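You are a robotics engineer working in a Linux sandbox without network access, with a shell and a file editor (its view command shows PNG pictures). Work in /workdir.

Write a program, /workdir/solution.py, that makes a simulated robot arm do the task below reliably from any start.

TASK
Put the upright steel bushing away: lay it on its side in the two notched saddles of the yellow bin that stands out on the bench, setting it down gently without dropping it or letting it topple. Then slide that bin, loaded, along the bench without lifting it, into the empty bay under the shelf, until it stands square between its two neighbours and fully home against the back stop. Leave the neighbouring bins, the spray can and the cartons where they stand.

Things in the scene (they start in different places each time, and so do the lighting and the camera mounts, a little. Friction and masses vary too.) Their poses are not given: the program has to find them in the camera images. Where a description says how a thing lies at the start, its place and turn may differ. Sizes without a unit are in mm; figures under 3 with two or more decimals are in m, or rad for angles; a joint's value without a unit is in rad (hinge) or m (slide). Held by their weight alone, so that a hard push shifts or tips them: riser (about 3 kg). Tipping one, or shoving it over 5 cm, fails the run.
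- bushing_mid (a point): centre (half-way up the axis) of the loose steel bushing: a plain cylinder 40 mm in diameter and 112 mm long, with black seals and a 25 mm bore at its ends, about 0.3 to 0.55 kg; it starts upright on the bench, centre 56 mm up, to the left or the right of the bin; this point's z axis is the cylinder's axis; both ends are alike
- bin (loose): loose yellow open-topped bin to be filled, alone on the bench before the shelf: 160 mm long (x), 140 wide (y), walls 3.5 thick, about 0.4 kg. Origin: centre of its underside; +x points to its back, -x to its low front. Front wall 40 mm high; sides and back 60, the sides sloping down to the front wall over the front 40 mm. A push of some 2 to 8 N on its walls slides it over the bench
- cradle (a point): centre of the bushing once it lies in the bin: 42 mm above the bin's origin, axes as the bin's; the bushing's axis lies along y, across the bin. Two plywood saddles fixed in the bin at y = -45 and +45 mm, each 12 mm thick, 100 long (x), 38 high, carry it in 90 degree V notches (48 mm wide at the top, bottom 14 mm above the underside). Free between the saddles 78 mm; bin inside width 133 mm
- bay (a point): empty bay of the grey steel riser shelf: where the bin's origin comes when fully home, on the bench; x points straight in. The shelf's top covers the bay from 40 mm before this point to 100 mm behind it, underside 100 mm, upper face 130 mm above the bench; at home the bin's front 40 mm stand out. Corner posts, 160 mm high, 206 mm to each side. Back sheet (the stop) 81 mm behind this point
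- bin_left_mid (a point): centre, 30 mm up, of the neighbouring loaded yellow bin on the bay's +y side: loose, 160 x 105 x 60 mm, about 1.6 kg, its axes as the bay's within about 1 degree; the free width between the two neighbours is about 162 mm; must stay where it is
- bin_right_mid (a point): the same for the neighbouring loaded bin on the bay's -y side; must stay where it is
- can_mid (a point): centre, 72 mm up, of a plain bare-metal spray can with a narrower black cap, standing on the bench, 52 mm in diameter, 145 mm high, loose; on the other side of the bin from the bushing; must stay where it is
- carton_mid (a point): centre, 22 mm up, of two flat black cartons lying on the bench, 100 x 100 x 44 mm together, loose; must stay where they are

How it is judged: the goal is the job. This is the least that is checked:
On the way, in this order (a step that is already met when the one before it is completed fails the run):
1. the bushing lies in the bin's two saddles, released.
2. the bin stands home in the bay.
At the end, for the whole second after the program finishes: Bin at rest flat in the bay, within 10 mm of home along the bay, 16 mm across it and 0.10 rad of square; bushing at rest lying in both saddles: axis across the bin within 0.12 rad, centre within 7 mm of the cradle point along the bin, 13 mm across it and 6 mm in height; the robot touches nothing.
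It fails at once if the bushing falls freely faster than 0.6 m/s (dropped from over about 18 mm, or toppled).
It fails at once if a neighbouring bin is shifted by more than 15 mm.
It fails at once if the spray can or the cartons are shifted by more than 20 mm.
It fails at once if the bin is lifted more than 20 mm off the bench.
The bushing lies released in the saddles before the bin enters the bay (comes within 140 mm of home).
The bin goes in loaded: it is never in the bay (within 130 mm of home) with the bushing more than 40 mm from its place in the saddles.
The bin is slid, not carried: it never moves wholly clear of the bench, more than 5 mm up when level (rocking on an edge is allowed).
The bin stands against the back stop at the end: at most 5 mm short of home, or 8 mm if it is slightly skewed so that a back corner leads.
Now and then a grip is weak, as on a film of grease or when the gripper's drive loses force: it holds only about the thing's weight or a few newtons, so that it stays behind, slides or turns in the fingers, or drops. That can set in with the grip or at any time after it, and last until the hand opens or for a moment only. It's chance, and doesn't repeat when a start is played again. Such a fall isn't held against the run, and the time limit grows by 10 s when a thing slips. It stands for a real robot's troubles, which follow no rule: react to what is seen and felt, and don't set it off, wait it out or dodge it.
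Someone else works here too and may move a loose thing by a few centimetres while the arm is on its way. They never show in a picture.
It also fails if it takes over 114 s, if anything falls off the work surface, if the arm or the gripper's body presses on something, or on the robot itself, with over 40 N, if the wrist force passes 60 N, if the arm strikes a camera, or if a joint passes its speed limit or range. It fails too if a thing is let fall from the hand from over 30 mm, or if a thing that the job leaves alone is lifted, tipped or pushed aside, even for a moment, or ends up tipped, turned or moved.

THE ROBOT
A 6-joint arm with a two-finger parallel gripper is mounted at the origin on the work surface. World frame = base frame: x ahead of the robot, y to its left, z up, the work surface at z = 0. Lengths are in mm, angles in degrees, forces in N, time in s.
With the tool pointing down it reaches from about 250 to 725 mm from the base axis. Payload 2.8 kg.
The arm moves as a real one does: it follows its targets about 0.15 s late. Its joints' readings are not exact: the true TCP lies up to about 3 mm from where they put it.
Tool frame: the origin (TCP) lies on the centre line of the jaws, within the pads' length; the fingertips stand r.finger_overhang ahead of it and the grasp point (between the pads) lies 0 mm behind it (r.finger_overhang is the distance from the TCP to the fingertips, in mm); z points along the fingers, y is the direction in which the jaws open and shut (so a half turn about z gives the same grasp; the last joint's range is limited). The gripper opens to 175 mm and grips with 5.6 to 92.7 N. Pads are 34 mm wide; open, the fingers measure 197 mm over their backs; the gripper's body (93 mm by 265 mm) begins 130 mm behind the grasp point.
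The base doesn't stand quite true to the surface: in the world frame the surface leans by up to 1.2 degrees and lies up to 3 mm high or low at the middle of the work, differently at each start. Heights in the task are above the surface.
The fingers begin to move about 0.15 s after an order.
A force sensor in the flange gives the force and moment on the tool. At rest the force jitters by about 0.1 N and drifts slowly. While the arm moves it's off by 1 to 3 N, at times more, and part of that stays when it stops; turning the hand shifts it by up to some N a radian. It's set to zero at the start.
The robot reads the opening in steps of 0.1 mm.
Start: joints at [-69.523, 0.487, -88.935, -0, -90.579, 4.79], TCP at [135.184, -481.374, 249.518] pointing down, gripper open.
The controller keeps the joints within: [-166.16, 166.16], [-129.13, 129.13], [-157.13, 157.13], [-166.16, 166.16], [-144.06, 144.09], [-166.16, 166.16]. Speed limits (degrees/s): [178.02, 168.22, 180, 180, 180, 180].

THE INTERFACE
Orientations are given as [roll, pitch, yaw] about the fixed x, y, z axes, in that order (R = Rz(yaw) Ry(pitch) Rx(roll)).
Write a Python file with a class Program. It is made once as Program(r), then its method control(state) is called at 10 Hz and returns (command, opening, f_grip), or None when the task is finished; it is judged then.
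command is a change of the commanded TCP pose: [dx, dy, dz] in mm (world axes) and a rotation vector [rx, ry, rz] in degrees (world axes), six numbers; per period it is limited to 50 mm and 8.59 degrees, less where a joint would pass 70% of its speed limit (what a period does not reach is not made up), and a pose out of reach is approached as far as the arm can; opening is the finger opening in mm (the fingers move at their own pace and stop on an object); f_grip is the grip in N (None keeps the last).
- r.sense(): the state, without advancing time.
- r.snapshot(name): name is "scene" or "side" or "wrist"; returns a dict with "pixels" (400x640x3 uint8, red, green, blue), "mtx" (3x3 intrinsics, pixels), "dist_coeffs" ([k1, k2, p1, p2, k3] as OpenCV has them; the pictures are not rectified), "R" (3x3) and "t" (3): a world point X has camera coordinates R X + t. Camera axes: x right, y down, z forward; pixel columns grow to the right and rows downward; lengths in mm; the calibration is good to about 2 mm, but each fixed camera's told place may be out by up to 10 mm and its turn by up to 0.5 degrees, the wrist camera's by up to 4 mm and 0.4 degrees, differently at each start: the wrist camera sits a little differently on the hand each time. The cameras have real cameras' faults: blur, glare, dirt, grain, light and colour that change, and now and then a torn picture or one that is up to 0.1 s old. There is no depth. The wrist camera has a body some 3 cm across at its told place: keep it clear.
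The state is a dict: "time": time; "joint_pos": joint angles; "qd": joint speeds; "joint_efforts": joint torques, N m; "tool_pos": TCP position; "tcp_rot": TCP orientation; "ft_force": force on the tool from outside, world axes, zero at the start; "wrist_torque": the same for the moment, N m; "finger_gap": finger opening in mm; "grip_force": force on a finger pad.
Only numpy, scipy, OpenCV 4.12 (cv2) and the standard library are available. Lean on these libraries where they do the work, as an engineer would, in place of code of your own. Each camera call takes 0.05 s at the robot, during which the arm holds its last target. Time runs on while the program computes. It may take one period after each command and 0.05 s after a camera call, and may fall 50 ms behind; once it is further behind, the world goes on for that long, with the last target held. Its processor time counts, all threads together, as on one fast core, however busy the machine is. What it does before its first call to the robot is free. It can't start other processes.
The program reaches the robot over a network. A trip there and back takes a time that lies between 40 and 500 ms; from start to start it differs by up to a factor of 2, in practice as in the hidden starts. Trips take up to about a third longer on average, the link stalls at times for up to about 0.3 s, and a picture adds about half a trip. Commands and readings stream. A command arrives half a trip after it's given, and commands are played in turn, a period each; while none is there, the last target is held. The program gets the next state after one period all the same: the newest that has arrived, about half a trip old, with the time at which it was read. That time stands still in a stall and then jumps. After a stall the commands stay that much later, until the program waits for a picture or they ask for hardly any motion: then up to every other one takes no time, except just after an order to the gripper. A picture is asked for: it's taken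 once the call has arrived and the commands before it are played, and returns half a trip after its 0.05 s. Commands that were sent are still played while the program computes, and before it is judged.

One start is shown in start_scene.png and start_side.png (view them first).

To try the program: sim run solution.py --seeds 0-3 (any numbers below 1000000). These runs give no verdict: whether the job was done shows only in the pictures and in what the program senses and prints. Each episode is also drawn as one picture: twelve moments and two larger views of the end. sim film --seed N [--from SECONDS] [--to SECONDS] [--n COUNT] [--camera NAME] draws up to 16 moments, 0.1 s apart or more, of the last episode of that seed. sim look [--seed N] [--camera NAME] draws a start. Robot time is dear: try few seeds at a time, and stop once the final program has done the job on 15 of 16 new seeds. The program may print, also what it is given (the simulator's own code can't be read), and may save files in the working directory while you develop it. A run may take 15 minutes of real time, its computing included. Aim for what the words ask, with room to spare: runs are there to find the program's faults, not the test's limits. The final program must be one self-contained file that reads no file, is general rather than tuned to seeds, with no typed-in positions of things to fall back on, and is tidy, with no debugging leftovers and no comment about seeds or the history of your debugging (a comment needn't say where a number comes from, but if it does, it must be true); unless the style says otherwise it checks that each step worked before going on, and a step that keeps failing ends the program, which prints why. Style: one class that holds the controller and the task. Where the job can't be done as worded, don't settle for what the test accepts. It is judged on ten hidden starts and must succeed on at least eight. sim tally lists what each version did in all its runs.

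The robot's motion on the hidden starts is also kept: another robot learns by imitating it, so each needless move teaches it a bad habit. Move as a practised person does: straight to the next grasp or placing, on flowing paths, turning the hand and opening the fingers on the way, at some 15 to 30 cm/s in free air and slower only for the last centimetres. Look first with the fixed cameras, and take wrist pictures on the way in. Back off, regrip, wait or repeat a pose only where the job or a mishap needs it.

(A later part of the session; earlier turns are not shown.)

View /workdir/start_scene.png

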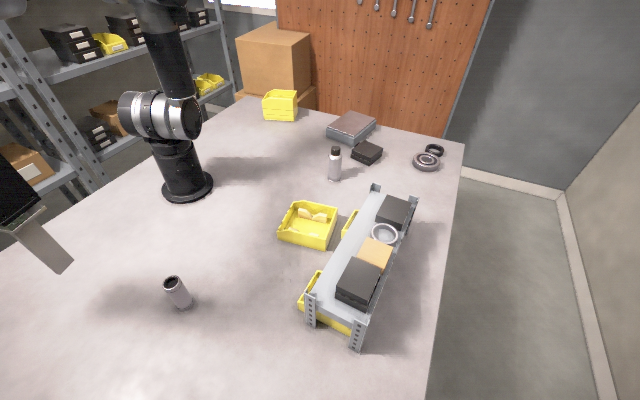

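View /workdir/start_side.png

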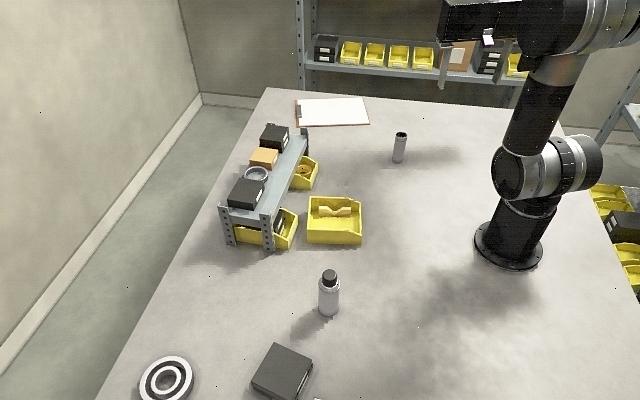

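```bash
cd /workdir && cat -n solution.py | sed -n 1,560p
```

```bash
cd /workdir && cat -n solution.py | sed -n 560,1100p; cat inj.sh ed.py
```

```text
     1	"""Lay the steel bushing in the yellow bin's saddles, then slide the bin home into its bay.
     2	
     3	Seeing: the outlines of the known shapes are fitted to image edges. One Kalman filter holds
     4	the poses of the things together with the errors of the cameras, the bench and the arm.
     5	Moving: the hand takes the bushing at a slant and swings through a quarter turn to lay it
     6	down. It then holds the bin by its side walls to line it up and start it into the bay, and,
     7	as the fingers do not fit between the neighbours, pushes it the last stretch by its front.
     8	
     9	Units are mm, degrees, N and s. A pose is (x, y, z, yaw, pitch, roll). Hand poses are planned
    10	in the bench's frame; a negative pitch swings the fingertips out towards the hand's yaw.
    11	"""
    12	from itertools import product
    13	from types import SimpleNamespace
    14	
    15	import cv2
    16	import numpy as np
    17	from scipy.spatial.transform import Rotation
    18	
    19	PERIOD = 0.1
    20	FIXED_CAMERAS = ("scene", "side")
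    21	
    22	# Things. Boxes are (lower corner, upper corner) in the thing's own frame.
    23	BUSHING_RADIUS, BUSHING_HALF, SEAL_RADIUS = 20.0, 56.0, 16.5
    24	CRADLE_HEIGHT = 42.0
    25	BIN_HALF_LENGTH, BIN_WIDTH = 80.0, 140.0
    26	BIN_PROFILE = ((-80, 0), (80, 0), (80, 60), (-40, 60), (-80, 40))
    27	CARTON_PROFILE = ((-50, 0), (50, 0), (50, 44), (-50, 44))
    28	BIN_HALF_WIDTH = {"bin": BIN_WIDTH / 2, "left": 52.5, "right": 52.5}
    29	NEIGHBOUR_OFFSET = 81.0 + 52.5
    30	BOXES = {
    31	    # Floor, walls, and the saddles' shoulders.
    32	    "bin": [((-80, -70, 0), (-76, 70, 40)), ((76, -70, 0), (80, 70, 60)), ((-80, -70, 0), (80, 70, 4)),
    33	            ((-80, -70, 0), (80, -66, 60)), ((-80, 66, 0), (80, 70, 60))]
    34	           + [((x, y, 0), (x + 26, y + 12, 38)) for x in (-50, 24) for y in (-51, 39)],
    35	    "left": [((-80, -52.5, 0), (80, 52.5, 60))],
    36	    "right": [((-80, -52.5, 0), (80, 52.5, 60))],
    37	    # The shelf's top, what is stored on it, and its posts.
    38	    "bay": [((-40, -206, 100), (100, 206, 130)), ((0, -195, 130), (100, 195, 190)),
    39	            ((-43, 180, 0), (-12, 209, 160)), ((-43, -209, 0), (-12, -180, 160)),
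    40	            ((72, 180, 0), (103, 209, 160)), ((72, -209, 0), (103, -180, 160))],
    41	    "can": [((-29, -29, 0), (29, 29, 149))],
    42	    "cartons": [((-52, -52, 0), (52, 52, 44))],
    43	    "bushing": [((-56, -18, -18), (56, 18, 18))],
    44	}
    45	
    46	# The filter's entries: parent frame and the standard deviations of a first guess. The first
    47	# four are errors: of the arm's readings and of the cameras' told poses. The bushing's axis is its x.
    48	ENTRIES = {
    49	    "arm": (None, (1, 1, 1, 0.05, 0.05, 0.05)),
    50	    "scene": ("arm", (5, 5, 5, 0.25, 0.25, 0.25)),
    51	    "side": ("arm", (5, 5, 5, 0.25, 0.25, 0.25)),
    52	    "wrist": ("hand", (1.8, 1.8, 1.8, 0.2, 0.2, 0.2)),
    53	    "bench": ("arm", (0, 0, 2.5, 0, 0.6, 0.6)),
    54	    "bin": ("bench", (15, 15, 0, 6, 0, 0)),
    55	    "bay": ("bench", (15, 15, 0, 5, 0, 0)),
    56	    "left": ("bay", (3, 1, 0, 0.6, 0, 0)),
    57	    "right": ("bay", (3, 1, 0, 0.6, 0, 0)),
    58	    "can": ("bench", (10, 10, 0, 0, 0, 0)),
    59	    "cartons": ("bench", (0, 0, 0, 0, 0, 0)),
    60	    "bushing": ("bench", (10, 10, 0, 0, 0, 0)),
    61	}
    62	SLOT = {name: slice(6 * i, 6 * i + 6) for i, name in enumerate(ENTRIES)}
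    63	WORK_MIDDLE = 500.0     # the bench's frame has its origin this far ahead of the base
    64	WRIST_ROWS = 280        # below this row the wrist picture shows the gripper's body
    65	EDGE_SIGMA = 1.3        # px; generous, as neighbouring edge points err together
    66	SEEN = 0.25             # the least match at which a thing counts as seen
    67	
    68	# Kinds of edge: yellow inside, dark inside, and metal (any step in brightness, or yellow outside).
    69	YELLOW, DARK, METAL = range(3)
    70	
    71	# The arm. The hand's frame is the tool's turned about x, so that z points to the wrist.
    72	TOOL_TO_HAND = np.diag([1.0, -1, -1, 1])
    73	SHOULDER_HEIGHT, UPPER_ARM, FOREARM, WRIST_OFFSET, HAND_LENGTH = 289.0, 351.4, 495.3, 50.4, 395.9
    74	JOINT_RANGE = np.array([160, 120, 150, 158, 130, 158])      # kept well inside the limits
    75	FAST, NEAR, SLIDE, CREEP = 280.0, 120.0, 130.0, 3.5         # mm/s
    76	TURN_RATE, JOINT_RATE = 70.0, 100.0                         # degrees/s
    77	
    78	# The job.
    79	BUSHING_GRIP, LIGHT_GRIP = 26.0, 8.0
    80	BIN_GRIP, BIN_PRESS = 16.0, (7.0, 16.0)     # the press keeps the held bin down on the bench
    81	PICK_GAP, NARROW_GAP, WIDE_GAP, PUSH_GAP = 110.0, 66.0, 175.0, 95.0
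    82	LIFT, HOVER = 90.0, 70.0                # straight up from the grasp; above the saddles
    83	STAND_OFF = 84.0                        # along the fingers, from the last picture to the grasp
    84	LINE_UP, HAND_OVER = -180.0, -56.0      # the bin's x in the bay: before it enters; when pushing starts
    85	HOLD_AT = -58.0                         # where the fingers hold the side walls, along the bin
    86	SENSOR_LEVER = 0.265                    # m from the force sensor to the grasp point
    87	ATTEMPTS = 4
    88	
    89	
    90	class Failure(Exception):
    91	    """The job cannot go on; the message says why."""
    92	
    93	
    94	class Mishap(Exception):
    95	    """A step went wrong in a way that another try may mend."""
    96	
    97	
    98	def matrix(pose):
    99	    """4x4 transform(s) of pose(s)."""
   100	    pose = np.asarray(pose, float)
   101	    out = np.zeros(pose.shape[:-1] + (4, 4))
   102	    out[..., :3, :3] = Rotation.from_euler("ZYX", pose[..., 3:], degrees=True).as_matrix()
   103	    out[..., :3, 3] = pose[..., :3]
   104	    out[..., 3, 3] = 1
   105	    return out
   106	
   107	
   108	def pose_of(transform):
   109	    return np.r_[transform[:3, 3], Rotation.from_matrix(transform[:3, :3]).as_euler("ZYX", degrees=True)]
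   110	
   111	
   112	def raised(pose, height):
   113	    return pose + np.array([0, 0, height, 0, 0, 0])
   114	
   115	
   116	def apply(transform, points):
   117	    return points @ np.swapaxes(transform[..., :3, :3], -1, -2) + transform[..., None, :3, 3]
   118	
   119	
   120	def unit(vectors):
   121	    return vectors / np.maximum(np.linalg.norm(vectors, axis=-1, keepdims=True), 1e-9)
   122	
   123	
   124	def grid(*axes):
   125	    """Every combination of the axes' values, one to a row."""
   126	    return np.stack(np.meshgrid(*axes, indexing="ij"), -1).reshape(-1, len(axes)).astype(float)
   127	
   128	
   129	def span(half, step):
   130	    """Evenly spaced values about zero."""
   131	    return np.arange(-(half // step), half // step + 1) * float(step)
   132	
   133	
   134	class Program:
   135	    def __init__(self, r):
   136	        self.r = r
   137	        self.state = r.sense()
   138	        self.command = self.hand()
   139	        self.opening, self.grip = WIDE_GAP, BUSHING_GRIP
   140	        self.mean = np.zeros(6 * len(ENTRIES))
   141	        self.cov = np.zeros((len(self.mean), len(self.mean)))
   142	        self.parent, self.known = {}, []
   143	        self.wrist_mount = self.first_views = self.stood = None
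   144	        self.unloaded = self.wrench()
   145	        self.steps = self.task()
   146	
   147	    def control(self, state):
   148	        self.state = state
   149	        try:
   150	            target = next(self.steps)
   151	        except StopIteration:
   152	            return None
   153	        except Failure as failure:
   154	            print("Stopped:", failure)
   155	            return None
   156	        turn = Rotation.from_matrix(target[:3, :3] @ self.command[:3, :3].T).as_rotvec(degrees=True)
   157	        step = np.r_[target[:3, 3] - self.command[:3, 3], turn]
   158	        self.command = target
   159	        return step, self.opening, self.grip
   160	
   161	    def hand(self):
   162	        """The hand's frame as last read."""
   163	        return matrix(np.r_[self.state["tool_pos"], self.state["tcp_rot"][::-1]]) @ TOOL_TO_HAND
   164	
   165	    # ---------------------------------------------------------------- estimate
   166	
   167	    def guess(self, name, pose, spread=None, parent=None):
   168	        """Forget what was known of an entry and start it anew."""
   169	        slot = SLOT[name]
   170	        self.parent[name] = parent or ENTRIES[name][0]
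   171	        self.mean[slot] = pose
   172	        self.cov[slot, :] = self.cov[:, slot] = 0
   173	        self.loosen(name, ENTRIES[name][1] if spread is None else spread)
   174	
   175	    def loosen(self, name, spread):
   176	        self.cov[SLOT[name], SLOT[name]] += np.diag(np.square(spread))
   177	
   178	    def pose(self, name):
   179	        """An entry's pose in its parent's frame."""
   180	        return self.mean[SLOT[name]].copy()
   181	
   182	    def chain(self, name):
   183	        return [name] + self.chain(self.parent[name]) if name in ENTRIES else []
   184	
   185	    def frame(self, name, view=None, mean=None):
   186	        """An entry's frame in the coordinates that the arm reads and is commanded in."""
   187	        if name is None:
   188	            return np.eye(4)
   189	        if name == "hand":
   190	            return view.hand if view else self.command
   191	        own = matrix((self.mean if mean is None else mean)[..., SLOT[name]])
   192	        if view and name == view.name:
   193	            return view.mount @ own if name == "wrist" else self.frame("arm", view, mean) @ view.mount @ own
   194	        return self.frame(self.parent[name], view, mean) @ own
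   195	
   196	    def relative(self, name, base, view=None, mean=None):
   197	        return np.linalg.inv(self.frame(base, view, mean)) @ self.frame(name, view, mean)
   198	
   199	    # ---------------------------------------------------------------- pictures
   200	
   201	    def picture(self, name):
   202	        """Take a picture; keep it rectified, as layers of yellowness and of brightness."""
   203	        shot = self.r.snapshot(name)
   204	        self.state = self.r.sense()
   205	        mtx = np.asarray(shot["mtx"], float)
   206	        image = cv2.undistort(shot["pixels"], mtx, np.asarray(shot["dist_coeffs"], float))
   207	        image = cv2.medianBlur(image, 3) if name == "side" else image       # it has dead pixels
   208	        image = image[:WRIST_ROWS] if name == "wrist" else image
   209	        # The grey bench, which fills most of the middle, sets the white balance and the exposure.
   210	        middle = image if name == "wrist" else image[120:360, 160:460]
   211	        image = image / np.median(middle[::4, ::4].reshape(-1, 3), 0).clip(1).astype(np.float32)
   212	        red, green, blue = cv2.split(image)
   213	        grey = (red + green + blue) / 3
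   214	        level = cv2.blur(grey, (31, 31)) + 0.1
   215	        to_camera = np.eye(4)
   216	        to_camera[:3, :3], to_camera[:3, 3] = shot["R"], shot["t"]
   217	        view = SimpleNamespace(name=name, mtx=mtx, mount=np.linalg.inv(to_camera), hand=self.hand(),
   218	                               gap=self.state["finger_gap"], slopes={},
   219	                               layers=((np.minimum(red, green) - blue) / level, grey / level))
   220	        if name == "wrist":
   221	            self.loosen("arm", (0.7, 0.7, 0.7, 0.03, 0.03, 0.03))
   222	            if self.wrist_mount is None:
   223	                self.wrist_mount = np.linalg.inv(view.hand) @ view.mount
   224	            view.hand = view.mount @ np.linalg.inv(self.wrist_mount)
   225	        return view
   226	
   227	    @staticmethod
   228	    def project(view, points):
   229	        pixels = points @ view.mtx.T
   230	        return pixels[..., :2] / np.maximum(pixels[..., 2:], 1e-3)
   231	
   232	    @staticmethod
   233	    def edge_strength(view, pixels, normals, kinds, blur):
   234	        """How much the picture looks like an edge of each kind at pixels[..., sample, :]."""
   235	        if blur not in view.slopes:
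   236	            smooth = [cv2.GaussianBlur(layer, (0, 0), blur) for layer in view.layers]
   237	            view.slopes[blur] = cv2.merge([cv2.Sobel(layer, cv2.CV_32F, dx, 1 - dx, scale=blur / 3)
   238	                                           for layer in smooth for dx in (1, 0)])
   239	        slopes = cv2.remap(view.slopes[blur], pixels.astype(np.float32), None, cv2.INTER_LINEAR)
   240	        nx, ny = normals.T.astype(np.float32)
   241	        yellower = slopes[..., 0] * nx + slopes[..., 1] * ny
   242	        brighter = slopes[..., 2] * nx + slopes[..., 3] * ny
   243	        across = np.where(kinds == METAL, np.maximum(np.abs(brighter), yellower),
   244	                          np.where(kinds == YELLOW, -yellower, brighter))
   245	        along = np.where(kinds == YELLOW, slopes[..., 1] * nx - slopes[..., 0] * ny,
   246	                         slopes[..., 3] * nx - slopes[..., 2] * ny)
   247	        return across, np.abs(along)
   248	
   249	    # ---------------------------------------------------------------- outlines
   250	    # An outline is a list of (points, tangents, a point inside, kind) seen from `eye`.
   251	
   252	    @staticmethod
   253	    def prism_outline(eye, profile, half_width, kind, unclear=()):
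   254	        """The silhouette of an (x, z) profile drawn out along y, less the `unclear` cross edges."""
   255	        corners = np.insert(np.array(profile, float), 1, 0, axis=1)
   256	        runs = np.roll(corners, -1, 0) - corners
   257	        facing = np.sum(np.cross((0, 1, 0), runs) * (eye - corners), 1) > 0
   258	        side = np.array([0, half_width, 0])
   259	        lines = []
   260	        for i, (corner, run) in enumerate(zip(corners, runs)):
   261	            if facing[i] != facing[i - 1] and i not in unclear:
   262	                lines.append((corner - side, 2 * side))
   263	            lines += [(corner + sign * side, run) for sign in (1, -1)
   264	                      if facing[i] != (sign * eye[1] > half_width)]
   265	        outline = []
   266	        for start, run in lines:
   267	            shares = np.linspace(0, 1, 2 + int(np.linalg.norm(run) / 9))[1:-1]
   268	            outline.append((start + np.outer(shares, run), run, corners.mean(0), kind))
   269	        return outline
   270	
   271	    @staticmethod
   272	    def flanks(eye, axis, radius, start, end, kind=METAL):
   273	        """The two sides of a cylinder about `axis`."""
   274	        off = eye - (eye @ axis) * axis
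   275	        cosine = radius / max(np.linalg.norm(off), 2 * radius)
   276	        centres = np.outer(np.arange(start + 4, end - 2, 7), axis)
   277	        return [(centres + radius * (cosine * unit(off) + sine * np.cross(axis, unit(off))), axis, centres, kind)
   278	                for sine in np.sqrt(1 - cosine ** 2) * np.array([1, -1])]
< truncated lines 279-340 >
... 340	        normals *= np.sign(np.sum(normals * (pixels - inside), 1, keepdims=True))
   341	        keep = np.all((pixels > 5) & (pixels < np.array(view.layers[0].shape[::-1]) - 5), 1)
   342	        keep &= ~self.hidden(name, view, self.frame(view.name, view)[:3, 3], apply(self.frame(name, view), points))
   343	        return points[keep], pixels[keep], normals[keep], kinds[keep]
   344	
   345	    # ---------------------------------------------------------------- finding and fitting
   346	
   347	    def match(self, name, views, shifts=np.zeros((1, 3)), blur=1.2, parts=None):
   348	        """How well (up to 1) the outline meets edges, for each shift in the parent's frame."""
   349	        total, count = np.zeros(len(shifts)), 0
   350	        for view, part in product(views, parts or [name]):
   351	            points, _, normals, kinds = self.samples(part, view)
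   352	            if len(points):
   353	                moved = shifts @ self.relative(self.parent[name], view.name, view)[:3, :3].T
   354	                points = apply(self.relative(part, view.name, view), points) + moved[:, None]
   355	                across, along = self.edge_strength(view, self.project(view, points), normals, kinds, blur)
   356	                full = np.choose(kinds, (0.2, 0.2, 0.08)).astype(np.float32)
   357	                total += np.tanh((across - along) / full).sum(1)
   358	                count += len(kinds)
   359	        return total / max(count, 25 * len(views))
   360	
   361	    def yellowness(self, views, shifts):
   362	        """How yellow (0 to 1) the pictures are along the axis of the shifted bushing."""
   363	        axis, shares = grid(span(48, 12), [0], [0]), []
   364	        for view in views:
   365	            points = apply(self.frame("bushing", view), axis)
   366	            camera = self.frame(view.name, view)
   367	            points = points[~self.hidden("bushing", view, camera[:3, 3], points)]
   368	            if len(points):
   369	                points = apply(np.linalg.inv(camera), points + (shifts @ self.frame("bench")[:3, :3].T)[:, None])
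   370	                shares.append(cv2.remap(view.layers[0], self.project(view, points).astype(np.float32),
   371	                                        None, cv2.INTER_LINEAR))
   372	        return np.clip(np.hstack(shares) / 0.25 - 0.4, 0, 1).mean(1) if shares else 1.0
   373	
   374	    def search(self, name, views, poses, shifts, blur, parts=None, bare=False):
   375	        """Move the entry to the best of `poses` plus `shifts`; a `bare` one must not look yellow."""
   376	        best, found = -np.inf, None
   377	        for pose in poses:
   378	            self.mean[SLOT[name]] = pose
   379	            scores = self.match(name, views, shifts, blur, parts)
   380	            if bare:
   381	                scores -= 0.6 * self.yellowness(views, shifts)
   382	            if scores.max() > best:
   383	                best, found = scores.max(), pose + np.r_[shifts[scores.argmax()], 0, 0, 0]
   384	        self.mean[SLOT[name]] = found
   385	        return best
   386	
   387	    def edge_offsets(self, name, view, reach):
   388	        """Look along each outline normal for the edge; return offsets (px), Jacobian, weights."""
   389	        points, pixels, normals, kinds = self.samples(name, view)
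   390	        jacobian = np.zeros((len(points), len(self.mean)))
   391	        if not len(points):
   392	            return np.zeros(0), jacobian, np.zeros(0)
   393	        steps = span(reach + 1, 0.25)
   394	        across, along = self.edge_strength(view, pixels + steps[:, None, None] * normals, normals, kinds, 1.2)
   395	        peak = np.argmax(across * np.exp(-0.5 * (steps[:, None] / (1.5 * reach)) ** 2), 0)
   396	        strength = (across - along)[peak, np.arange(len(peak))]
   397	        weights = np.clip(strength / 0.15, 0, 1) ** 2 * (np.abs(steps[peak]) <= reach)
   398	        # Shadows and reflections shift metal edges, and blur swells the small things in the fixed views.
   399	        weights *= np.choose(kinds, (1, 1, 0.3)) * (1 if view.name == "wrist" else 0.12)
   400	        columns = np.concatenate([np.r_[SLOT[entry]] for entry in {*self.chain(name), *self.chain(view.name)}])
   401	        nudged = self.mean + 0.01 * np.eye(len(self.mean))[columns]
   402	        moved = self.project(view, apply(self.relative(name, view.name, view, nudged), points))
   403	        jacobian[:, columns] = np.sum((moved - pixels) * normals, -1).T / 0.01
   404	        return steps[peak], jacobian, weights
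   405	
   406	    def fit(self, names, views, reaches=(6, 4, 2.5)):
   407	        """Iterated Kalman update from the edges of the named things."""
   408	        prior, identity = self.mean.copy(), np.eye(len(self.mean))
   409	        for reach in reaches:
   410	            found = [self.edge_offsets(name, view, reach) for name, view in product(names, views)]
   411	            offsets, jacobian, weights = (np.concatenate(column) for column in zip(*found))
   412	            offsets = offsets + jacobian @ (self.mean - prior)
   413	            change = self.mean - prior
   414	            for _ in range(4):
   415	                robust = weights / (1 + ((offsets - jacobian @ change) / (0.4 * reach)) ** 2) / EDGE_SIGMA ** 2
   416	                cov = np.linalg.solve(identity + self.cov @ (jacobian.T * robust) @ jacobian, self.cov)
   417	                change = cov @ (jacobian.T @ (robust * offsets))
   418	            self.mean = prior + change
   419	        self.cov = (cov + cov.T) / 2
   420	
   421	    def survey(self):
   422	        """Find everything with the fixed cameras; say whether all of it was seen."""
   423	        self.known = []
   424	        for name in ENTRIES:
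   425	            self.guess(name, np.zeros(6))
   426	        self.guess("bench", (WORK_MIDDLE, 0, 0, 0, 0, 0))
   427	        self.guess("left", (0, NEIGHBOUR_OFFSET, 0, 0, 0, 0))
   428	        self.guess("right", (0, -NEIGHBOUR_OFFSET, 0, 0, 0, 0))
   429	        views = self.first_views = [self.picture(name) for name in FIXED_CAMERAS]
   430	
   431	        # The loose bin is the largest patch, within reach, that both cameras see yellow.
   432	        xs, ys = span(250, 5), span(450, 5)
   433	        yellow = []
   434	        for view in views:
   435	            pixels = self.project(view, apply(self.relative("bench", view.name, view), grid(xs, ys, [30])))
   436	            pixels = pixels.reshape(len(xs), len(ys), 2).astype(np.float32)
   437	            yellow.append(cv2.remap(cv2.blur(view.layers[0], (3, 3)), pixels, None, cv2.INTER_LINEAR).clip(0, 0.3))
   438	        patch = cv2.GaussianBlur(np.minimum(*yellow), (0, 0), 8)
   439	        x, y = grid(xs, ys)[patch.argmax()]
   440	        self.search("bin", views, grid([x], [y], [0], span(48, 6), [0], [0]), grid(span(36, 4), span(36, 4), [0]), 2.5)
   441	        self.fit(["bin"], views)
   442	        self.known.append("bin")
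   443	
   444	        # The shelf stands behind the bin, with a yellow neighbour on each side of its bay.
   445	        x, y = self.pose("bin")[:2]
   446	        self.known += ["bay", "left", "right"]
   447	        self.search("bay", views, grid([x + 220], [y], [0], span(15, 5), [0], [0]),
   448	                    grid(span(64, 8), span(280, 8), [0]), 2.5, ["left", "right"])
   449	        self.search("bay", views, self.pose("bay") + grid([0], [0], [0], span(4, 2), [0], [0]),
   450	                    grid(span(12, 3), span(12, 3), [0]), 2.5, ["left", "right"])
   451	        self.fit(["left", "right"], views, (4, 3, 2.5))
   452	
   453	        # The bushing stands on one side of the bin and the can on the other.
   454	        tile, trials = grid(span(60, 4), span(60, 4), [0]), []
   455	        for side in (1, -1):
   456	            trial = {}
   457	            for name, sign, height, pitch in (("bushing", side, BUSHING_HALF, -90), ("can", -side, 0, 0)):
   458	                tiles = grid(x + span(120, 120), y + sign * np.array([140, 260, 380, 500]), [height], [0], [pitch], [0])
   459	                trial[name] = self.search(name, views, tiles, tile, 1.2), self.pose(name)
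   460	            trials.append(trial)
   461	        for name, (_, pose) in max(trials, key=lambda t: t["bushing"][0] + t["can"][0]).items():
   462	            self.guess(name, pose)
   463	        self.known += ["bushing", "can"]
   464	        self.fit(["bushing", "can"], views, (2.5, 2))
   465	        self.stood = self.pose("bushing")[:2]
   466	
   467	        # The cartons are low: they matter only if they lie beside the bushing.
   468	        turns = grid(self.stood[:1], self.stood[1:], [0], np.arange(0, 90, 15), [0], [0])
   469	        if self.search("cartons", views, turns, grid(span(175, 7), span(175, 7), [0]), 2.5) > 1.5 * SEEN:
   470	            self.search("cartons", views, self.pose("cartons") + grid([0], [0], [0], span(8, 4), [0], [0]),
   471	                        grid(span(12, 3), span(12, 3), [0]), 2.5)
   472	            self.known.append("cartons")
   473	        return all(self.match(name, views)[0] > 0.2 for name in ("bin", "left", "right", "bushing"))
   474	
   475	    def refind(self, name, views, turns=(0,)):
   476	        """Look for a thing around its known place, in case it has moved; say whether it is seen."""
   477	        before = self.pose(name)
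   478	        parts = [name] + ["bushing"] * (self.parent["bushing"] == name)
   479	        score = self.search(name, views, before + grid([0], [0], [0], turns, [0], [0]),
   480	                            grid(span(66, 3), span(66, 3), [0]), 2.5, parts)
   481	        found = self.pose(name)
   482	        self.mean[SLOT[name]] = before
   483	        if score < SEEN:
   484	            return False
   485	        if np.linalg.norm((found - before)[:2]) > 10 or abs(found[3] - before[3]) > 3:
   486	            self.guess(name, found, (np.diag(self.cov)[SLOT[name]] > 0) * np.array([8, 8, 5, 4, 4, 0]))
   487	        self.fit([name], views, (10, 6, 3, 2))
   488	        return self.match(name, views)[0] > SEEN
   489	
   490	    def see_bin(self, view):
   491	        """Update the bin, what it carries and its neighbours; say whether the bin is seen."""
   492	        if not self.refind("bin", [view], span(16, 4)):
   493	            return False
   494	        self.fit(["left", "right"] + ["bushing"] * (self.parent["bushing"] == "bin"), [view], (10, 6, 4, 2.5))
   495	        return True
   496	
   497	    def still_as_grasped(self, view):
   498	        """Refine the bushing's place in the hand; say whether no other place fits clearly better."""
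   499	        self.fit(["bushing"], [view])
   500	        scores = self.match("bushing", [view], grid(span(40, 1.5), [0], span(40, 1.5)))
   501	        return scores[len(scores) // 2] > max(SEEN, 0.8 * scores.max())
   502	
   503	    def see_load(self, views):
   504	        """Find the bushing between the fingers, however it has slid or turned."""
   505	        turns = grid([0], [0], [0], [0], span(90, 6), [0])
   506	        self.search("bushing", views, turns, grid(span(60, 3), [0], span(60, 3)), 1.8)
   507	        self.guess("bushing", self.pose("bushing"), (5, 0.3, 5, 0.3, 5, 0), "hand")
   508	        self.fit(["bushing"], views)
   509	        return self.match("bushing", views)[0] > SEEN
   510	
   511	    def changed_places(self, views, count):
   512	        """The places on the bench where the fixed cameras see most edges that were not there at first."""
   513	        xs, ys = span(300, 6), span(600, 6)
   514	        places, change, kernel = grid(xs, ys, [BUSHING_RADIUS]), 0, np.ones((3, 3))
   515	        for now, first in zip(views, self.first_views):
   516	            new, old = (cv2.morphologyEx(cv2.blur(view.layers[1], (3, 3)), cv2.MORPH_GRADIENT, kernel)
   517	                        for view in (now, first))
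   518	            pixels = self.project(now, apply(self.relative("bench", now.name, now), places)).astype(np.float32)
   519	            gain = cv2.remap((new - cv2.dilate(old, kernel)).clip(0, 0.2),
   520	                             pixels.reshape(len(xs), len(ys), 2), None, cv2.INTER_LINEAR)
   521	            covered = self.hidden("bushing", now, self.frame(now.name, now)[:3, 3], apply(self.frame("bench"), places))
   522	            change = change + np.sqrt(cv2.GaussianBlur(gain * ~covered.reshape(gain.shape), (0, 0), 4)).ravel()
   523	        for _ in range(count):
   524	            place = places[change.argmax(), :2]
   525	            change[np.abs(places[:, :2] - place).max(1) < 70] = 0
   526	            yield place
   527	
   528	    def see_fallen(self, views):
   529	        """Find the bushing, standing or lying: where it last stood, where the bench has changed, or in the bin."""
   530	        self.guess("bushing", (0, 0, -1000, 0, 0, 0))       # out of the way of the bin's outline
   531	        self.refind("bin", views, span(16, 4))
   532	        trials = []
   533	
   534	        def attempt(poses, shifts, blur, spread):
   535	            trials.append((self.search("bushing", views, poses, shifts, blur, bare=True), self.pose("bushing"), spread))
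   536	
   537	        shifts = grid(span(55, 5), span(55, 5), [0])
   538	        for x, y in [self.stood, *self.changed_places(views, 5)]:
   539	            attempt(grid([x], [y], [BUSHING_RADIUS], np.arange(0, 180, 10), [0], [0]), shifts, 1.8, (6, 6, 0, 6, 0, 0))
   540	            attempt(grid([x], [y], [BUSHING_HALF], [0], [-90], [0]), shifts, 1.8, (6, 6, 0, 0, 0, 0))
   541	        x, y = self.pose("bin")[:2]
   542	        shifts = grid(span(70, 7), span(63, 7), span(32, 8))
   543	        attempt(grid([x], [y], [56], [0], [-90], [0]), shifts, 2.5, (6, 6, 4, 0, 0, 0))
   544	        for pitch, yaws in ((0, np.arange(0, 180, 12)), (-20, span(180, 15)), (-40, span(180, 15))):
   545	            attempt(grid([x], [y], [56], yaws, [pitch], [0]), shifts, 2.5, (6, 6, 6, 6, 8, 0))
   546	        results, mean, cov = [], self.mean, self.cov
   547	        for _, pose, spread in sorted(trials, key=lambda trial: -trial[0])[:6]:
   548	            self.mean, self.cov = mean.copy(), cov.copy()
   549	            self.guess("bushing", pose, spread)
   550	            self.fit(["bushing"], views, (8, 6, 4, 3, 2))
   551	            score = self.search("bushing", views, [self.pose("bushing")], np.zeros((1, 3)), 1.2, bare=True)
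   552	            results.append((score, self.mean, self.cov))
   553	        score, self.mean, self.cov = max(results, key=lambda result: result[0])
   554	        return score > 1.5 * SEEN
   555	
   556	    def in_saddles(self):
   557	        place = self.relative("bushing", "bin")
   558	        return np.all(np.abs(place[:3, 3] - (0, 0, CRADLE_HEIGHT)) < (5, 12, 5)) and abs(place[1, 0]) > 0.995
   559	
   560	    # ---------------------------------------------------------------- planning
```

```text
   560	    # ---------------------------------------------------------------- planning
   561	
   562	    def here(self):
   563	        """The hand's commanded pose on the bench."""
   564	        return pose_of(self.relative("hand", "bench"))
   565	
   566	    def at(self, name, *offsets):
   567	        """The bench pose reached from an entry's frame through the given poses."""
   568	        transform = self.relative(name, "bench")
   569	        for offset in offsets:
   570	            transform = transform @ matrix(offset)
   571	        return pose_of(transform)
   572	
   573	    def joints(self, poses):
   574	        """Joint angles (elbow up, wrist bent down), near enough to judge reach."""
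   575	        hands = self.frame("bench") @ matrix(poses)
   576	        down = -hands[:, :3, 2]
   577	        wrist = centre = hands[:, :3, 3] - HAND_LENGTH * down - (0, 0, SHOULDER_HEIGHT)
   578	        for _ in range(3):
   579	            base = np.arctan2(wrist[:, 1], wrist[:, 0])
   580	            distance = np.linalg.norm(wrist, axis=1)
   581	            cosine = (distance ** 2 - UPPER_ARM ** 2 - FOREARM ** 2) / (2 * UPPER_ARM * FOREARM)
   582	            elbow = np.arccos(np.clip(cosine, -1, 1))
   583	            shoulder = (np.arccos(wrist[:, 2] / distance)
   584	                        - np.arctan2(FOREARM * np.sin(elbow), UPPER_ARM + FOREARM * np.cos(elbow)))
   585	            slant = shoulder + elbow
   586	            forearm = np.c_[np.sin(slant) * np.cos(base), np.sin(slant) * np.sin(base), np.cos(slant)]
   587	            hinge = unit(np.cross(forearm, down))
   588	            wrist = centre + WRIST_OFFSET * hinge
   589	        level = np.c_[-np.sin(base), np.cos(base), 0 * base]
   590	
   591	        def angle(start, end, axis):
   592	            return np.arctan2(np.sum(np.cross(start, end) * axis, 1), np.sum(start * end, 1))
   593	
   594	        return np.degrees(np.c_[base, shoulder, -elbow, angle(level, hinge, forearm), -angle(forearm, down, hinge),
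   595	                                angle(hinge, hands[:, :3, 1], down)])
   596	
   597	    def reachable(self, path):
   598	        """Whether a path keeps clear of joint limits, a stretched elbow and a straight wrist."""
   599	        joints = np.abs(self.joints(path))
   600	        return np.all(joints < JOINT_RANGE) and np.all(joints[:, [2, 4]] > 20)
   601	
   602	    def clearance(self, path, gap, names, load=None):
   603	        """The least distance of the hand, and of a bushing held at `load`, from the named things."""
   604	        points = []
   605	        for low, high in self.hand_boxes(gap):
   606	            spacing = 12 if low[2] < 0 else 36
   607	            block = grid(*(np.linspace(a, b, 2 + int((b - a) / spacing)) for a, b in zip(low, high)))
   608	            points.append(block[np.any((block == low) | (block == high), 1)])
   609	        if load is not None:
   610	            points.append(apply(matrix(load), grid(span(BUSHING_HALF, 28), (-17, 17), (-17, 17))))
   611	        points = apply(matrix(path), np.vstack(points)).reshape(-1, 3)
   612	        points = points[points[:, 2] < 240]
   613	        least = 50.0
   614	        for name in names:
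   615	            local = apply(self.relative("bench", name), points)
   616	            local = local[np.all((local > np.min(BOXES[name], (0, 1)) - least)
   617	                                 & (local < np.max(BOXES[name], (0, 1)) + least), 1)]
   618	            for low, high in BOXES[name]:
   619	                outside = np.maximum(np.maximum(low - local, local - high), 0)
   620	                least = np.sqrt(np.einsum("ij,ij->i", outside, outside).min(initial=least ** 2))
   621	        return least
   622	
   623	    @staticmethod
   624	    def trajectory(start, legs):
   625	        """One pose a period through legs of (pose, speed), with the corners and ends rounded."""
   626	        poses, times = [start], [0.0]
   627	        for pose, speed in legs:
   628	            step = pose - poses[-1]
   629	            times.append(times[-1] + max(np.linalg.norm(step[:3]) / speed, np.linalg.norm(step[3:]) / TURN_RATE, 1e-3))
   630	            poses.append(pose)
   631	        window = np.hanning(9 if max(speed for _, speed in legs) >= FAST else 6)[1:-1]
   632	        clock = PERIOD * np.arange(2 - len(window), np.ceil(times[-1] / PERIOD) + len(window))
   633	        return np.column_stack([np.convolve(np.interp(clock, times, column), window / window.sum(), "valid")
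   634	                                for column in np.transpose(poses)])
   635	
   636	    def route(self, start, goal, gap, rise=0.0, load=None):
   637	        """The lowest path that rises `rise`, then keeps clear of everything: (clearance, path)."""
   638	        names = [name for name in self.known if name != "bushing" or load is None]
   639	        first = raised(start, rise)
   640	        best = -1, None
   641	        for height in (0, 150, 190, 230, 280):
   642	            vias = (first + share * (goal - first) for share in (0.25, 0.75))
   643	            legs = [(raised(via, max(0, height - via[2])), FAST) for via in vias]
   644	            path = self.trajectory(start, [(first, NEAR)] + legs + [(goal, FAST)])
   645	            if not self.reachable(path) or np.abs(np.diff(self.joints(path), axis=0)).max() > JOINT_RATE * PERIOD:
   646	                continue
   647	            free = path[np.argmax(path[:, 2] >= first[2] - 10):]
   648	            room = self.clearance(np.vstack([free[::2], goal]), gap, names, load)
   649	            if room > best[0] + 2:
   650	                best = room, path
   651	            if room > 22:
   652	                break
   653	        return best
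   654	
   655	    def cradle_pose(self, load, side):
   656	        """The hand pose that lays a bushing held at `load` in the saddles."""
   657	        return self.at("bin", (0, 0, CRADLE_HEIGHT, 90 * side, 0, 0), pose_of(np.linalg.inv(matrix(load))))
   658	
   659	    def bystanders(self):
   660	        return [name for name in self.known if name not in ("bin", "bushing")]
   661	
   662	    def room_at(self, path, gap):
   663	        """Clearance of a final approach; the bin, being measured closely, needs less of it."""
   664	        if not self.reachable(path):
   665	            return 0.0
   666	        return min(self.clearance(path, gap, self.bystanders()), 3 * self.clearance(path, gap, ["bin"]))
   667	
   668	    def plan_pick(self):
   669	        """Choose the grasp and the side to lay from: least joint travel with room to spare."""
   670	        bushing = self.pose("bushing")
   671	        upright = bushing[4] < -60
   672	        gaps, depth = ((PICK_GAP, NARROW_GAP), 4.0) if upright else ((NARROW_GAP,), -1.0)
   673	        turns = (product(span(150, 15), (-45, -52, -60)) if upright else
   674	                 product((bushing[3] + np.array([180, 360])) % 360 - 180, (0, -20, 20)))
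   675	        plans = []
   676	        for (yaw, pitch), side, gap in product(turns, (1, -1), gaps):
   677	            slope = bushing[4] * (1 if upright else np.cos(np.radians(yaw - bushing[3])))
   678	            load = np.array([0, 0, depth, 0, slope - pitch, 0])
   679	            grasp, approach = (pose_of(matrix(np.r_[bushing[:3], yaw, pitch, 0]) @ matrix((0, 0, back, 0, 0, 0)))
   680	                               for back in (-depth, STAND_OFF))
   681	            plans.append(SimpleNamespace(grasp=grasp, approach=approach, load=load, side=side, gap=gap,
   682	                                         lay=self.cradle_pose(load, side)))
   683	        start, after = self.here(), self.at("bin", (-60, 0, 100, 0, -15, 0))
   684	        stops = np.array([(start, plan.approach, plan.grasp, plan.lay, after) for plan in plans])
   685	        joints = self.joints(stops.reshape(-1, 6)).reshape(len(plans), -1, 6)
   686	        effort = np.linalg.norm(np.diff(joints, axis=1), axis=2).sum(1)
   687	        effort += [40 * (plan.gap < PICK_GAP) for plan in plans]    # wide fingers forgive more
   688	        most, best = 4, None
   689	        for plan in (plans[i] for i in np.argsort(effort)):
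   690	            room = self.room_at(np.linspace(plan.approach, plan.grasp, 4), plan.gap)
   691	            if room > most:
   692	                room = min(room, self.room_at(np.array([plan.lay, raised(plan.lay, HOVER)]), NARROW_GAP))
   693	            if room > most:
   694	                way_in, plan.path = self.route(start, plan.approach, PICK_GAP)
   695	                way_on, _ = self.route(plan.grasp, raised(plan.lay, HOVER), 2 * BUSHING_RADIUS, LIFT, plan.load)
   696	                room = min(room, way_in, way_on)
   697	            if room > most:
   698	                most, best = room, plan
   699	            if most > 18:
   700	                break
   701	        if best is None:
   702	            raise Failure("there is no clear way to take the bushing to the bin")
   703	        return best
   704	
   705	    def plan_hold(self):
   706	        """The hand's pose in the bin for sliding it: leaning back, to see ahead, as far as room allows."""
   707	        holds = [np.array([HOLD_AT, 0, height, 0, pitch, 0]) for height, pitch in ((27, -18), (32, -9), (38, 0))]
   708	        rooms = []
   709	        for hold in holds:
   710	            path = np.linspace(self.at("bin", hold), self.in_bay(LINE_UP, hold), 5)
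   711	            rooms.append(min(self.clearance(path, WIDE_GAP, self.bystanders()), 15) * self.reachable(path))
   712	        if max(rooms) < 3:
   713	            raise Failure("there is no room for the hand to slide the bin")
   714	        return holds[np.argmax(rooms)]
   715	
   716	    # ---------------------------------------------------------------- moving
   717	
   718	    def follow(self, path, until=None):
   719	        """Play a path; return True if `until` cut it short."""
   720	        for target in self.frame("bench") @ matrix(path):
   721	            yield target
   722	            if until and until():
   723	                return True
   724	        return False
   725	
   726	    def move(self, *legs, until=None):
   727	        """Go through legs of (pose, speed) in one flowing motion."""
   728	        return (yield from self.follow(self.trajectory(self.here(), legs), until))
   729	
   730	    def travel(self, goal, gap, rise=0.0):
   731	        """Take the empty hand through free air, setting the fingers on the way."""
   732	        start = self.here()
   733	        room, path = self.route(start, goal, gap, rise)
   734	        if room < 3:
   735	            raise Failure("there is no clear way for the hand")
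   736	        clear = np.argmax(path[:, 2] >= start[2] + rise - 10) + 1
   737	        yield from self.follow(path[:clear])
   738	        self.opening = gap
   739	        yield from self.follow(np.vstack([path[clear:], goal]))
   740	
   741	    def wait(self, seconds, until=None):
   742	        return (yield from self.follow(np.tile(self.here(), (round(seconds / PERIOD), 1)), until))
   743	
   744	    def felt(self):
   745	        """The hand's pose on the bench as last read; it trails the commanded one."""
   746	        return pose_of(np.linalg.inv(self.frame("bench")) @ self.hand())
   747	
   748	    def wrench(self):
   749	        """Force, and the moment as a force at 0.1 m, so that the two are about equally noisy."""
   750	        return np.r_[self.state["ft_force"], self.state["wrist_torque"] / 0.1]
   751	
   752	    def touch(self, legs, end, speed=CREEP, until=None):
   753	        """Go through `legs`, then creep towards `end` until it resists; say whether it did."""
   754	        brink = legs[-1][0]
   755	        direction = unit((end - brink)[:3])
   756	        history = []
   757	
   758	        def resisted():
   759	            history.append(-self.state["ft_force"] @ self.frame("bench")[:3, :3] @ direction)
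   760	            creeping = (self.felt() - brink)[:3] @ direction > -5
   761	            return ((creeping and history[-1] - np.median(history[-7:]) > 2.2)
   762	                    or history[-1] - history[0] > 16 or (until and until()))
   763	
   764	        met = (yield from self.move(*legs, (end, speed), until=resisted)) or (yield from self.wait(0.6, resisted))
   765	        if met:
   766	            ahead = (self.here() - self.felt())[:3] @ direction
   767	            yield from self.follow([self.here() - np.r_[ahead * direction, 0, 0, 0]])
   768	        return met
   769	
   770	    def slide(self, *legs, give=0.0):
   771	        """Move the held bin, yielding up and down so that it stays pressed to the bench."""
   772	        for pose in self.trajectory(self.here(), legs):
   773	            force = (self.wrench() - self.unloaded)[:3]
   774	            give = np.clip(give + 0.018 * (force[2] - np.clip(force[2], *BIN_PRESS)), -5, 4)
   775	            yield self.frame("bench") @ matrix(raised(pose, give))
   776	            if not self.holds(BIN_WIDTH, 2):
   777	                raise Mishap("the bin turned in the fingers")
   778	            if np.linalg.norm(force[:2]) > 20:
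   779	                raise Mishap("the bin met resistance")
   780	
   781	    def holds(self, width, slack=5):
   782	        return abs(self.state["finger_gap"] - width) < slack
   783	
   784	    def close(self, width, grip):
   785	        """Close the fingers; say whether they hold something of this width firmly."""
   786	        self.opening, self.grip = 0.0, grip
   787	
   788	        def stopped():
   789	            if self.state["finger_gap"] > width + 2:
   790	                self.unloaded = self.wrench()
   791	            return self.state["finger_gap"] < width - 8 or (self.holds(width, 2) and self.state["grip_force"] > 1)
   792	
   793	        def firm():
   794	            return self.holds(width, 2) and self.state["grip_force"] > 0.7 * grip
   795	
   796	        yield from self.wait(1.8, stopped)
   797	        return firm() or (yield from self.wait(0.3, firm))
   798	
   799	    def let_go(self, gap):
   800	        held = self.state["finger_gap"]
   801	        self.opening = gap
   802	        yield from self.wait(1.5, lambda: self.state["finger_gap"] > min(held + 2, gap - 2))
   803	
   804	    def look(self, test):
   805	        """Take a wrist picture that passes `test`, trying again in case one is torn."""
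   806	        yield self.command
   807	        return any(test(self.picture("wrist")) for _ in range(2))
   808	
   809	    def all_views(self):
   810	        return [self.picture(name) for name in FIXED_CAMERAS + ("wrist",)]
   811	
   812	    # ---------------------------------------------------------------- the task
   813	
   814	    def task(self):
   815	        if not any(self.survey() for _ in range(ATTEMPTS)):
   816	            raise Failure("the fixed cameras do not show the bin, its neighbours and the bushing")
   817	        yield from self.persist(self.load_bin, self.recover_bushing)
   818	        yield from self.persist(self.start_bin_in, self.recover_bin)
   819	        yield from self.push_bin_home()
   820	        print("Done: the loaded bin stands home in its bay.")
   821	
   822	    def persist(self, step, recover):
   823	        """Do a step; after a mishap, recover and do it again, a few times at most."""
   824	        for tries_left in reversed(range(ATTEMPTS)):
   825	            try:
   826	                return (yield from step())
   827	            except Mishap as mishap:
   828	                if not tries_left:
   829	                    raise Failure(f"{mishap}, on the last of {ATTEMPTS} tries") from None
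   830	                print(f"{self.state['time']:.1f} s: {mishap}; trying again")
   831	            yield from recover()
   832	
   833	    def load_bin(self):
   834	        """Lay the bushing in the saddles and end above the bin's front, having seen it there."""
   835	        if not self.in_saddles():
   836	            plan = yield from self.pick()
   837	            yield from self.carry(plan)
   838	            yield from self.lay(plan)
   839	        self.guess("bushing", (0, 0, CRADLE_HEIGHT, 90, 0, 0), (0.5, 4, 0.5, 0.5, 0.5, 0), "bin")
   840	        self.loosen("bin", (3, 1, 0, 1, 0, 0))
   841	        rise = max(0.0, 105 - self.here()[2])
   842	        yield from self.travel(self.at("bin", raised(self.plan_hold(), 85)), WIDE_GAP, rise)
   843	        if not (yield from self.look(lambda view: self.see_bin(view) and self.match("bushing", [view])[0] > 0.3)):
   844	            raise Mishap("the bushing is not seen in the saddles")
   845	
   846	    def pick(self):
   847	        """Bring the open fingers around the bushing, looking once on the way in; return the plan."""
   848	        plan, planned = self.plan_pick(), self.pose("bushing")
   849	        self.opening = PICK_GAP
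   850	        yield from self.follow(plan.path)
   851	        turns = (0,) if planned[4] < -60 else span(16, 4)
   852	        seen = yield from self.look(lambda view: self.refind("bushing", [view], turns))
   853	        if not (seen or self.refind("bushing", self.all_views(), turns)):
   854	            raise Mishap("the bushing is not where it was")
   855	        shift = (self.pose("bushing") - planned) * (1, 1, 1, 1, 0, 0)
   856	        plan.grasp, plan.approach = plan.grasp + shift, plan.approach + shift
   857	        legs = []
   858	        if np.linalg.norm(shift[:3]) > 6:
   859	            if self.room_at(np.linspace(plan.approach, plan.grasp, 4), plan.gap) > 10:
   860	                legs = [(0.85 * plan.approach + 0.15 * plan.grasp, NEAR)]
   861	            else:
   862	                plan = self.plan_pick()
   863	                yield from self.follow(plan.path)
   864	        self.opening = plan.gap
   865	        yield from self.move(*legs, ((plan.approach + 2 * plan.grasp) / 3, 1.5 * NEAR), (plan.grasp, NEAR))
   866	        return plan
   867	
   868	    def withdraw(self, gap):
   869	        yield from self.let_go(gap)
   870	        yield from self.move((self.at("hand", (0, 0, STAND_OFF, 0, 0, 0)), NEAR))
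   871	
   872	    def dropped(self):
   873	        return self.state["finger_gap"] < 2 * BUSHING_RADIUS - 8
   874	
   875	    def carry(self, plan):
   876	        """Grip the bushing and bring it over the bin; if it stays behind, go back down and grip anew."""
   877	        grasp = self.here()
   878	        hover = raised(self.cradle_pose(plan.load, plan.side), HOVER)
   879	        room, path = self.route(grasp, hover, 2 * BUSHING_RADIUS, LIFT, plan.load)
   880	        if room < 3:
   881	            raise Failure("there is no clear way to carry the bushing to the bin")
   882	        lever = np.cross(-SENSOR_LEVER * self.command[:3, 2], (0, 0, -1))
   883	        per_newton = np.r_[0, 0, -1, lever / 0.1]
   884	        weights = []
   885	
   886	        def slipping():
   887	            risen = self.felt() - grasp
   888	            if 4 < risen[2] < 55 and np.abs(risen[3:]).max() < 2:
   889	                weights.append((self.wrench() - self.unloaded) @ per_newton / (per_newton @ per_newton))
   890	            return self.dropped() or (len(weights) > 1 and max(weights[-2:]) < 1.2)
   891	
   892	        for _ in range(ATTEMPTS):
   893	            weights.clear()
   894	            if (yield from self.close(2 * BUSHING_RADIUS, BUSHING_GRIP)):
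   895	                if not (yield from self.follow(path, slipping)):
   896	                    self.guess("bushing", plan.load, (2, 0.3, 2, 0.3, 1.5, 0), "hand")
   897	                    return
   898	                yield from self.wait(0.6, self.dropped)
   899	                if self.dropped():
   900	                    raise Mishap("the bushing slipped out of the fingers")
   901	                # It may hang in the fingers after all: held lightly, it slides back as it lands.
   902	                self.grip = LIGHT_GRIP
   903	                yield from self.move((raised(grasp, self.here()[2] - grasp[2]), NEAR), (grasp, 50))
   904	            elif not self.holds(2 * BUSHING_RADIUS):
   905	                break
   906	            print(f"{self.state['time']:.1f} s: the grip on the bushing is weak; gripping again")
   907	            yield from self.wait(0.3)
   908	            yield from self.let_go(NARROW_GAP)
   909	        yield from self.withdraw(plan.gap)
   910	        raise Mishap("the fingers did not get a hold of the bushing")
   911	
   912	    def lay(self, plan):
   913	        """See how the bushing sits in the hand, lower it until the saddles are felt, and let go."""
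   914	        seen = yield from self.look(lambda view: self.dropped() or (self.see_bin(view) and self.still_as_grasped(view)))
   915	        if not seen:
   916	            views = self.all_views()
   917	            seen = self.see_load(views) and self.refind("bin", views, span(16, 4))
   918	        if self.dropped():
   919	            raise Mishap("the bushing slipped out of the fingers")
   920	        if not seen:
   921	            raise Failure("the bin and the bushing in the hand cannot be made out")
   922	        lay = self.cradle_pose(self.pose("bushing"), plan.side)
   923	        if self.room_at(np.array([lay, raised(lay, HOVER)]), NARROW_GAP) < 6:
   924	            yield from self.put_back(plan)
   925	            raise Mishap("the bushing has moved too far in the fingers to be laid")
   926	        over = raised(lay, max(45.0, self.here()[2] - lay[2] - 25))
   927	        met = yield from self.touch([(over, NEAR), (raised(lay, 12), NEAR), (raised(lay, 4), 40)],
   928	                                    raised(lay, -12), until=self.dropped)
   929	        if self.dropped():
   930	            raise Mishap("the bushing slipped out of the fingers")
   931	        if not met or self.here()[2] > lay[2] + 10:
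   932	            yield from self.move((raised(lay, HOVER), NEAR))
   933	            yield from self.put_back(plan)
   934	            raise Mishap("the bushing did not come down in the saddles")
   935	        yield from self.let_go(NARROW_GAP)
   936	
   937	    def put_back(self, plan):
   938	        """Stand the held bushing on the bench again, to take it anew."""
   939	        load = self.pose("bushing")
   940	        place = np.r_[self.stood, BUSHING_HALF]
   941	        for turn, pitch in product((0, 30, -30, 60, -60), (-90, 90)):
   942	            pose = pose_of(matrix(np.r_[place, plan.grasp[3] + turn, pitch, 0]) @ np.linalg.inv(matrix(load)))
   943	            if abs(pose[4]) < 66 and abs(pose[5]) < 10 and self.room_at(pose[None], PICK_GAP) > 8:
   944	                room, path = self.route(self.here(), raised(pose, 60), 2 * BUSHING_RADIUS, 20, load)
   945	                if room > 8:
   946	                    break
   947	        else:
   948	            raise Failure("there is no place to put the bushing down for a new grasp")
   949	        if not (yield from self.follow(path, self.dropped)):
   950	            yield from self.touch([(raised(pose, 12), NEAR)], raised(pose, -25), 2 * CREEP, self.dropped)
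   951	            yield from self.withdraw(PICK_GAP)
   952	            self.guess("bushing", np.r_[place, 0, -90, 0])
   953	
   954	    def recover_bushing(self):
   955	        """Find the bushing again: in front of the hand, or else from higher up with all cameras."""
   956	        if self.dropped():
   957	            self.opening = NARROW_GAP
   958	        elif self.parent["bushing"] == "bench" and self.pose("bushing")[4] < -60:
   959	            if (yield from self.look(lambda view: self.refind("bushing", [view]))):
   960	                return
   961	        self.known.remove("bushing")
   962	        start = self.here()
   963	        yield from self.travel(np.r_[start[:2], 240, np.clip(start[3], -90, 90), 0, 0], PICK_GAP, 40)
   964	        self.known.append("bushing")
   965	        for _ in range(ATTEMPTS):
   966	            yield from self.wait(0.6)
   967	            if self.see_fallen(self.all_views()):
   968	                return
   969	        raise Failure("the bushing cannot be found")
   970	
   971	    def start_bin_in(self):
   972	        """Take the bin by its sides, line it up, slide it in as far as the fingers can go, and back off."""
   973	        hold = self.plan_hold()
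   974	        grasp = self.at("bin", hold)
   975	        yield from self.move((raised(grasp, 55), 1.5 * NEAR), (grasp, NEAR))
   976	        if not (yield from self.close(BIN_WIDTH, BIN_GRIP)):
   977	            raise Mishap("the fingers did not close firmly on the bin")
   978	        depth = pose_of(self.relative("bin", "bay"))[0]
   979	        depth = LINE_UP if depth < -2 * BIN_HALF_LENGTH else min(depth, HAND_OVER)
   980	        yield from self.slide((self.in_bay(depth, hold), SLIDE), give=self.felt()[2] - self.here()[2])
   981	        self.expect_bin(depth)
   982	        if not (yield from self.look(self.see_bin)):
   983	            raise Mishap("the bin is not seen in the hand")
   984	        off = pose_of(self.relative("bin", "bay")) - (depth, 0, 0, 0, 0, 0)
   985	        if np.any(np.abs(off[[0, 1, 3]]) > (12, 10, 2.5)):
   986	            raise Mishap("the bin slipped while being lined up")
   987	        # Go in by where the bin is seen in the hand; the fingers stop short of the neighbours.
   988	        hold = pose_of(self.relative("hand", "bin")) * (1, 1, 0, 1, 0, 0) + hold * (0, 0, 1, 0, 1, 0)
   989	        hold[2] = self.here()[2]
   990	        entry = min(depth + 10, HAND_OVER)
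   991	        hand_over = min(HAND_OVER, HAND_OVER + HOLD_AT - hold[0])
   992	        yield from self.slide((self.in_bay(entry, hold), SLIDE / 2), (self.in_bay(hand_over, hold), SLIDE))
   993	        self.expect_bin(hand_over)
   994	        # The fingers can close in front of the bin only if it came along.
   995	        yield from self.let_go(BIN_WIDTH + 16)
   996	        yield from self.move((self.push_pose(hand_over - 12), NEAR))
   997	        self.opening = PUSH_GAP
   998	        yield from self.wait(1.5, lambda: self.state["finger_gap"] < BIN_WIDTH - 6 or self.state["grip_force"] > 5)
   999	        if self.state["finger_gap"] > BIN_WIDTH - 6:
  1000	            raise Mishap("the bin stayed behind, between the fingers")
  1001	
  1002	    def in_bay(self, depth, hand):
  1003	        """The hand's pose for its pose `hand` in a bin that stands square at `depth` in the bay."""
  1004	        return self.at("bay", (depth, 0, 0, 0, 0, 0), hand)
  1005	
  1006	    def push_pose(self, depth):
  1007	        """The fingertips' leading corners against the front of a bin at `depth`."""
  1008	        lean = np.radians(18)
  1009	        lead = self.r.finger_overhang * np.sin(lean) + 17 * np.cos(lean)
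  1010	        return self.in_bay(depth, (-BIN_HALF_LENGTH - lead, 0, 27, 0, -np.degrees(lean), 0))
  1011	
  1012	    def expect_bin(self, depth):
  1013	        self.guess("bin", self.in_bay(depth, np.zeros(6)) * (1, 1, 0, 1, 0, 0), (4, 4, 0, 2, 0, 0))
  1014	
  1015	    def recover_bin(self):
  1016	        """Let go, rise, and find the bin again."""
  1017	        yield from self.let_go(WIDE_GAP - 10)
  1018	        above = self.here()
  1019	        above[2] = 112
  1020	        yield from self.move((above, NEAR))
  1021	        self.opening = WIDE_GAP
  1022	        views = self.all_views()
  1023	        start, known = self.pose("bin"), self.known
  1024	        self.known = [name for name in known if name != "bushing"]
  1025	        self.search("bin", views, start + grid([-30], [0], [0], span(42, 6), [0], [0]),
  1026	                    grid(span(110, 5), span(200, 5), [0]), 2.5)
  1027	        self.known = known
  1028	        self.guess("bin", self.pose("bin"))
  1029	        if not self.refind("bin", views, span(4, 2)):
  1030	            raise Failure("the bin cannot be found")
  1031	        yield from self.travel(self.at("bin", raised(self.plan_hold(), 85)), WIDE_GAP)
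  1032	        if not (yield from self.look(self.see_bin)):
  1033	            raise Failure("the bin cannot be found")
  1034	
  1035	    def push_bin_home(self):
  1036	        """Push with both fingertips until the stop is felt where it should be, then back away."""
  1037	        legs, depth = [(self.push_pose(HAND_OVER), 60), (self.push_pose(-12), 90), (self.push_pose(-1.5), 30)], -np.inf
  1038	        for _ in range(ATTEMPTS):
  1039	            if not (yield from self.touch(legs, self.push_pose(9))):
  1040	                problem = "the back stop was not felt"
  1041	                break
  1042	            earlier, depth = depth, (self.here() - self.push_pose(0))[:3] @ self.relative("bay", "bench")[:3, 0]
  1043	            problem = f"the bin sticks {-depth:.0f} mm short of home"
  1044	            # Resistance a little early is the stop only if it is met twice at the same place.
  1045	            if depth > -1.5 or (depth > -4 and depth - earlier < 1.5):
  1046	                problem = None
  1047	                break
  1048	            legs = [(self.push_pose(depth - 3), 30), (self.push_pose(depth - 1), 30)]
  1049	        yield from self.move(*((self.at("hand", (x, 0, z, 0, 0, 0)), NEAR) for x, z in ((-8, 3), (-20, 50))))
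  1050	        if problem:
  1051	            raise Failure(problem)
inj () 
{ 
    ( cat inj.py;
    echo "MODE='$2';ARG=$3" ) > d/x.py;
    echo "== $2 $3";
    EXTRA=d/x.py ./go.sh $1 | grep -v "^1 run"
}
def sub(*pairs):
    s=open('solution.py').read()
    for a,b in pairs:
        if isinstance(a,tuple):
            i=s.index(a[0]); j=s.index(a[1],i) if a[1] else len(s); s=s[:i]+b+s[j:]
        else:
            assert s.count(a)==1,(s.count(a),a); s=s.replace(a,b)
    open('solution.py','w').write(s)
```

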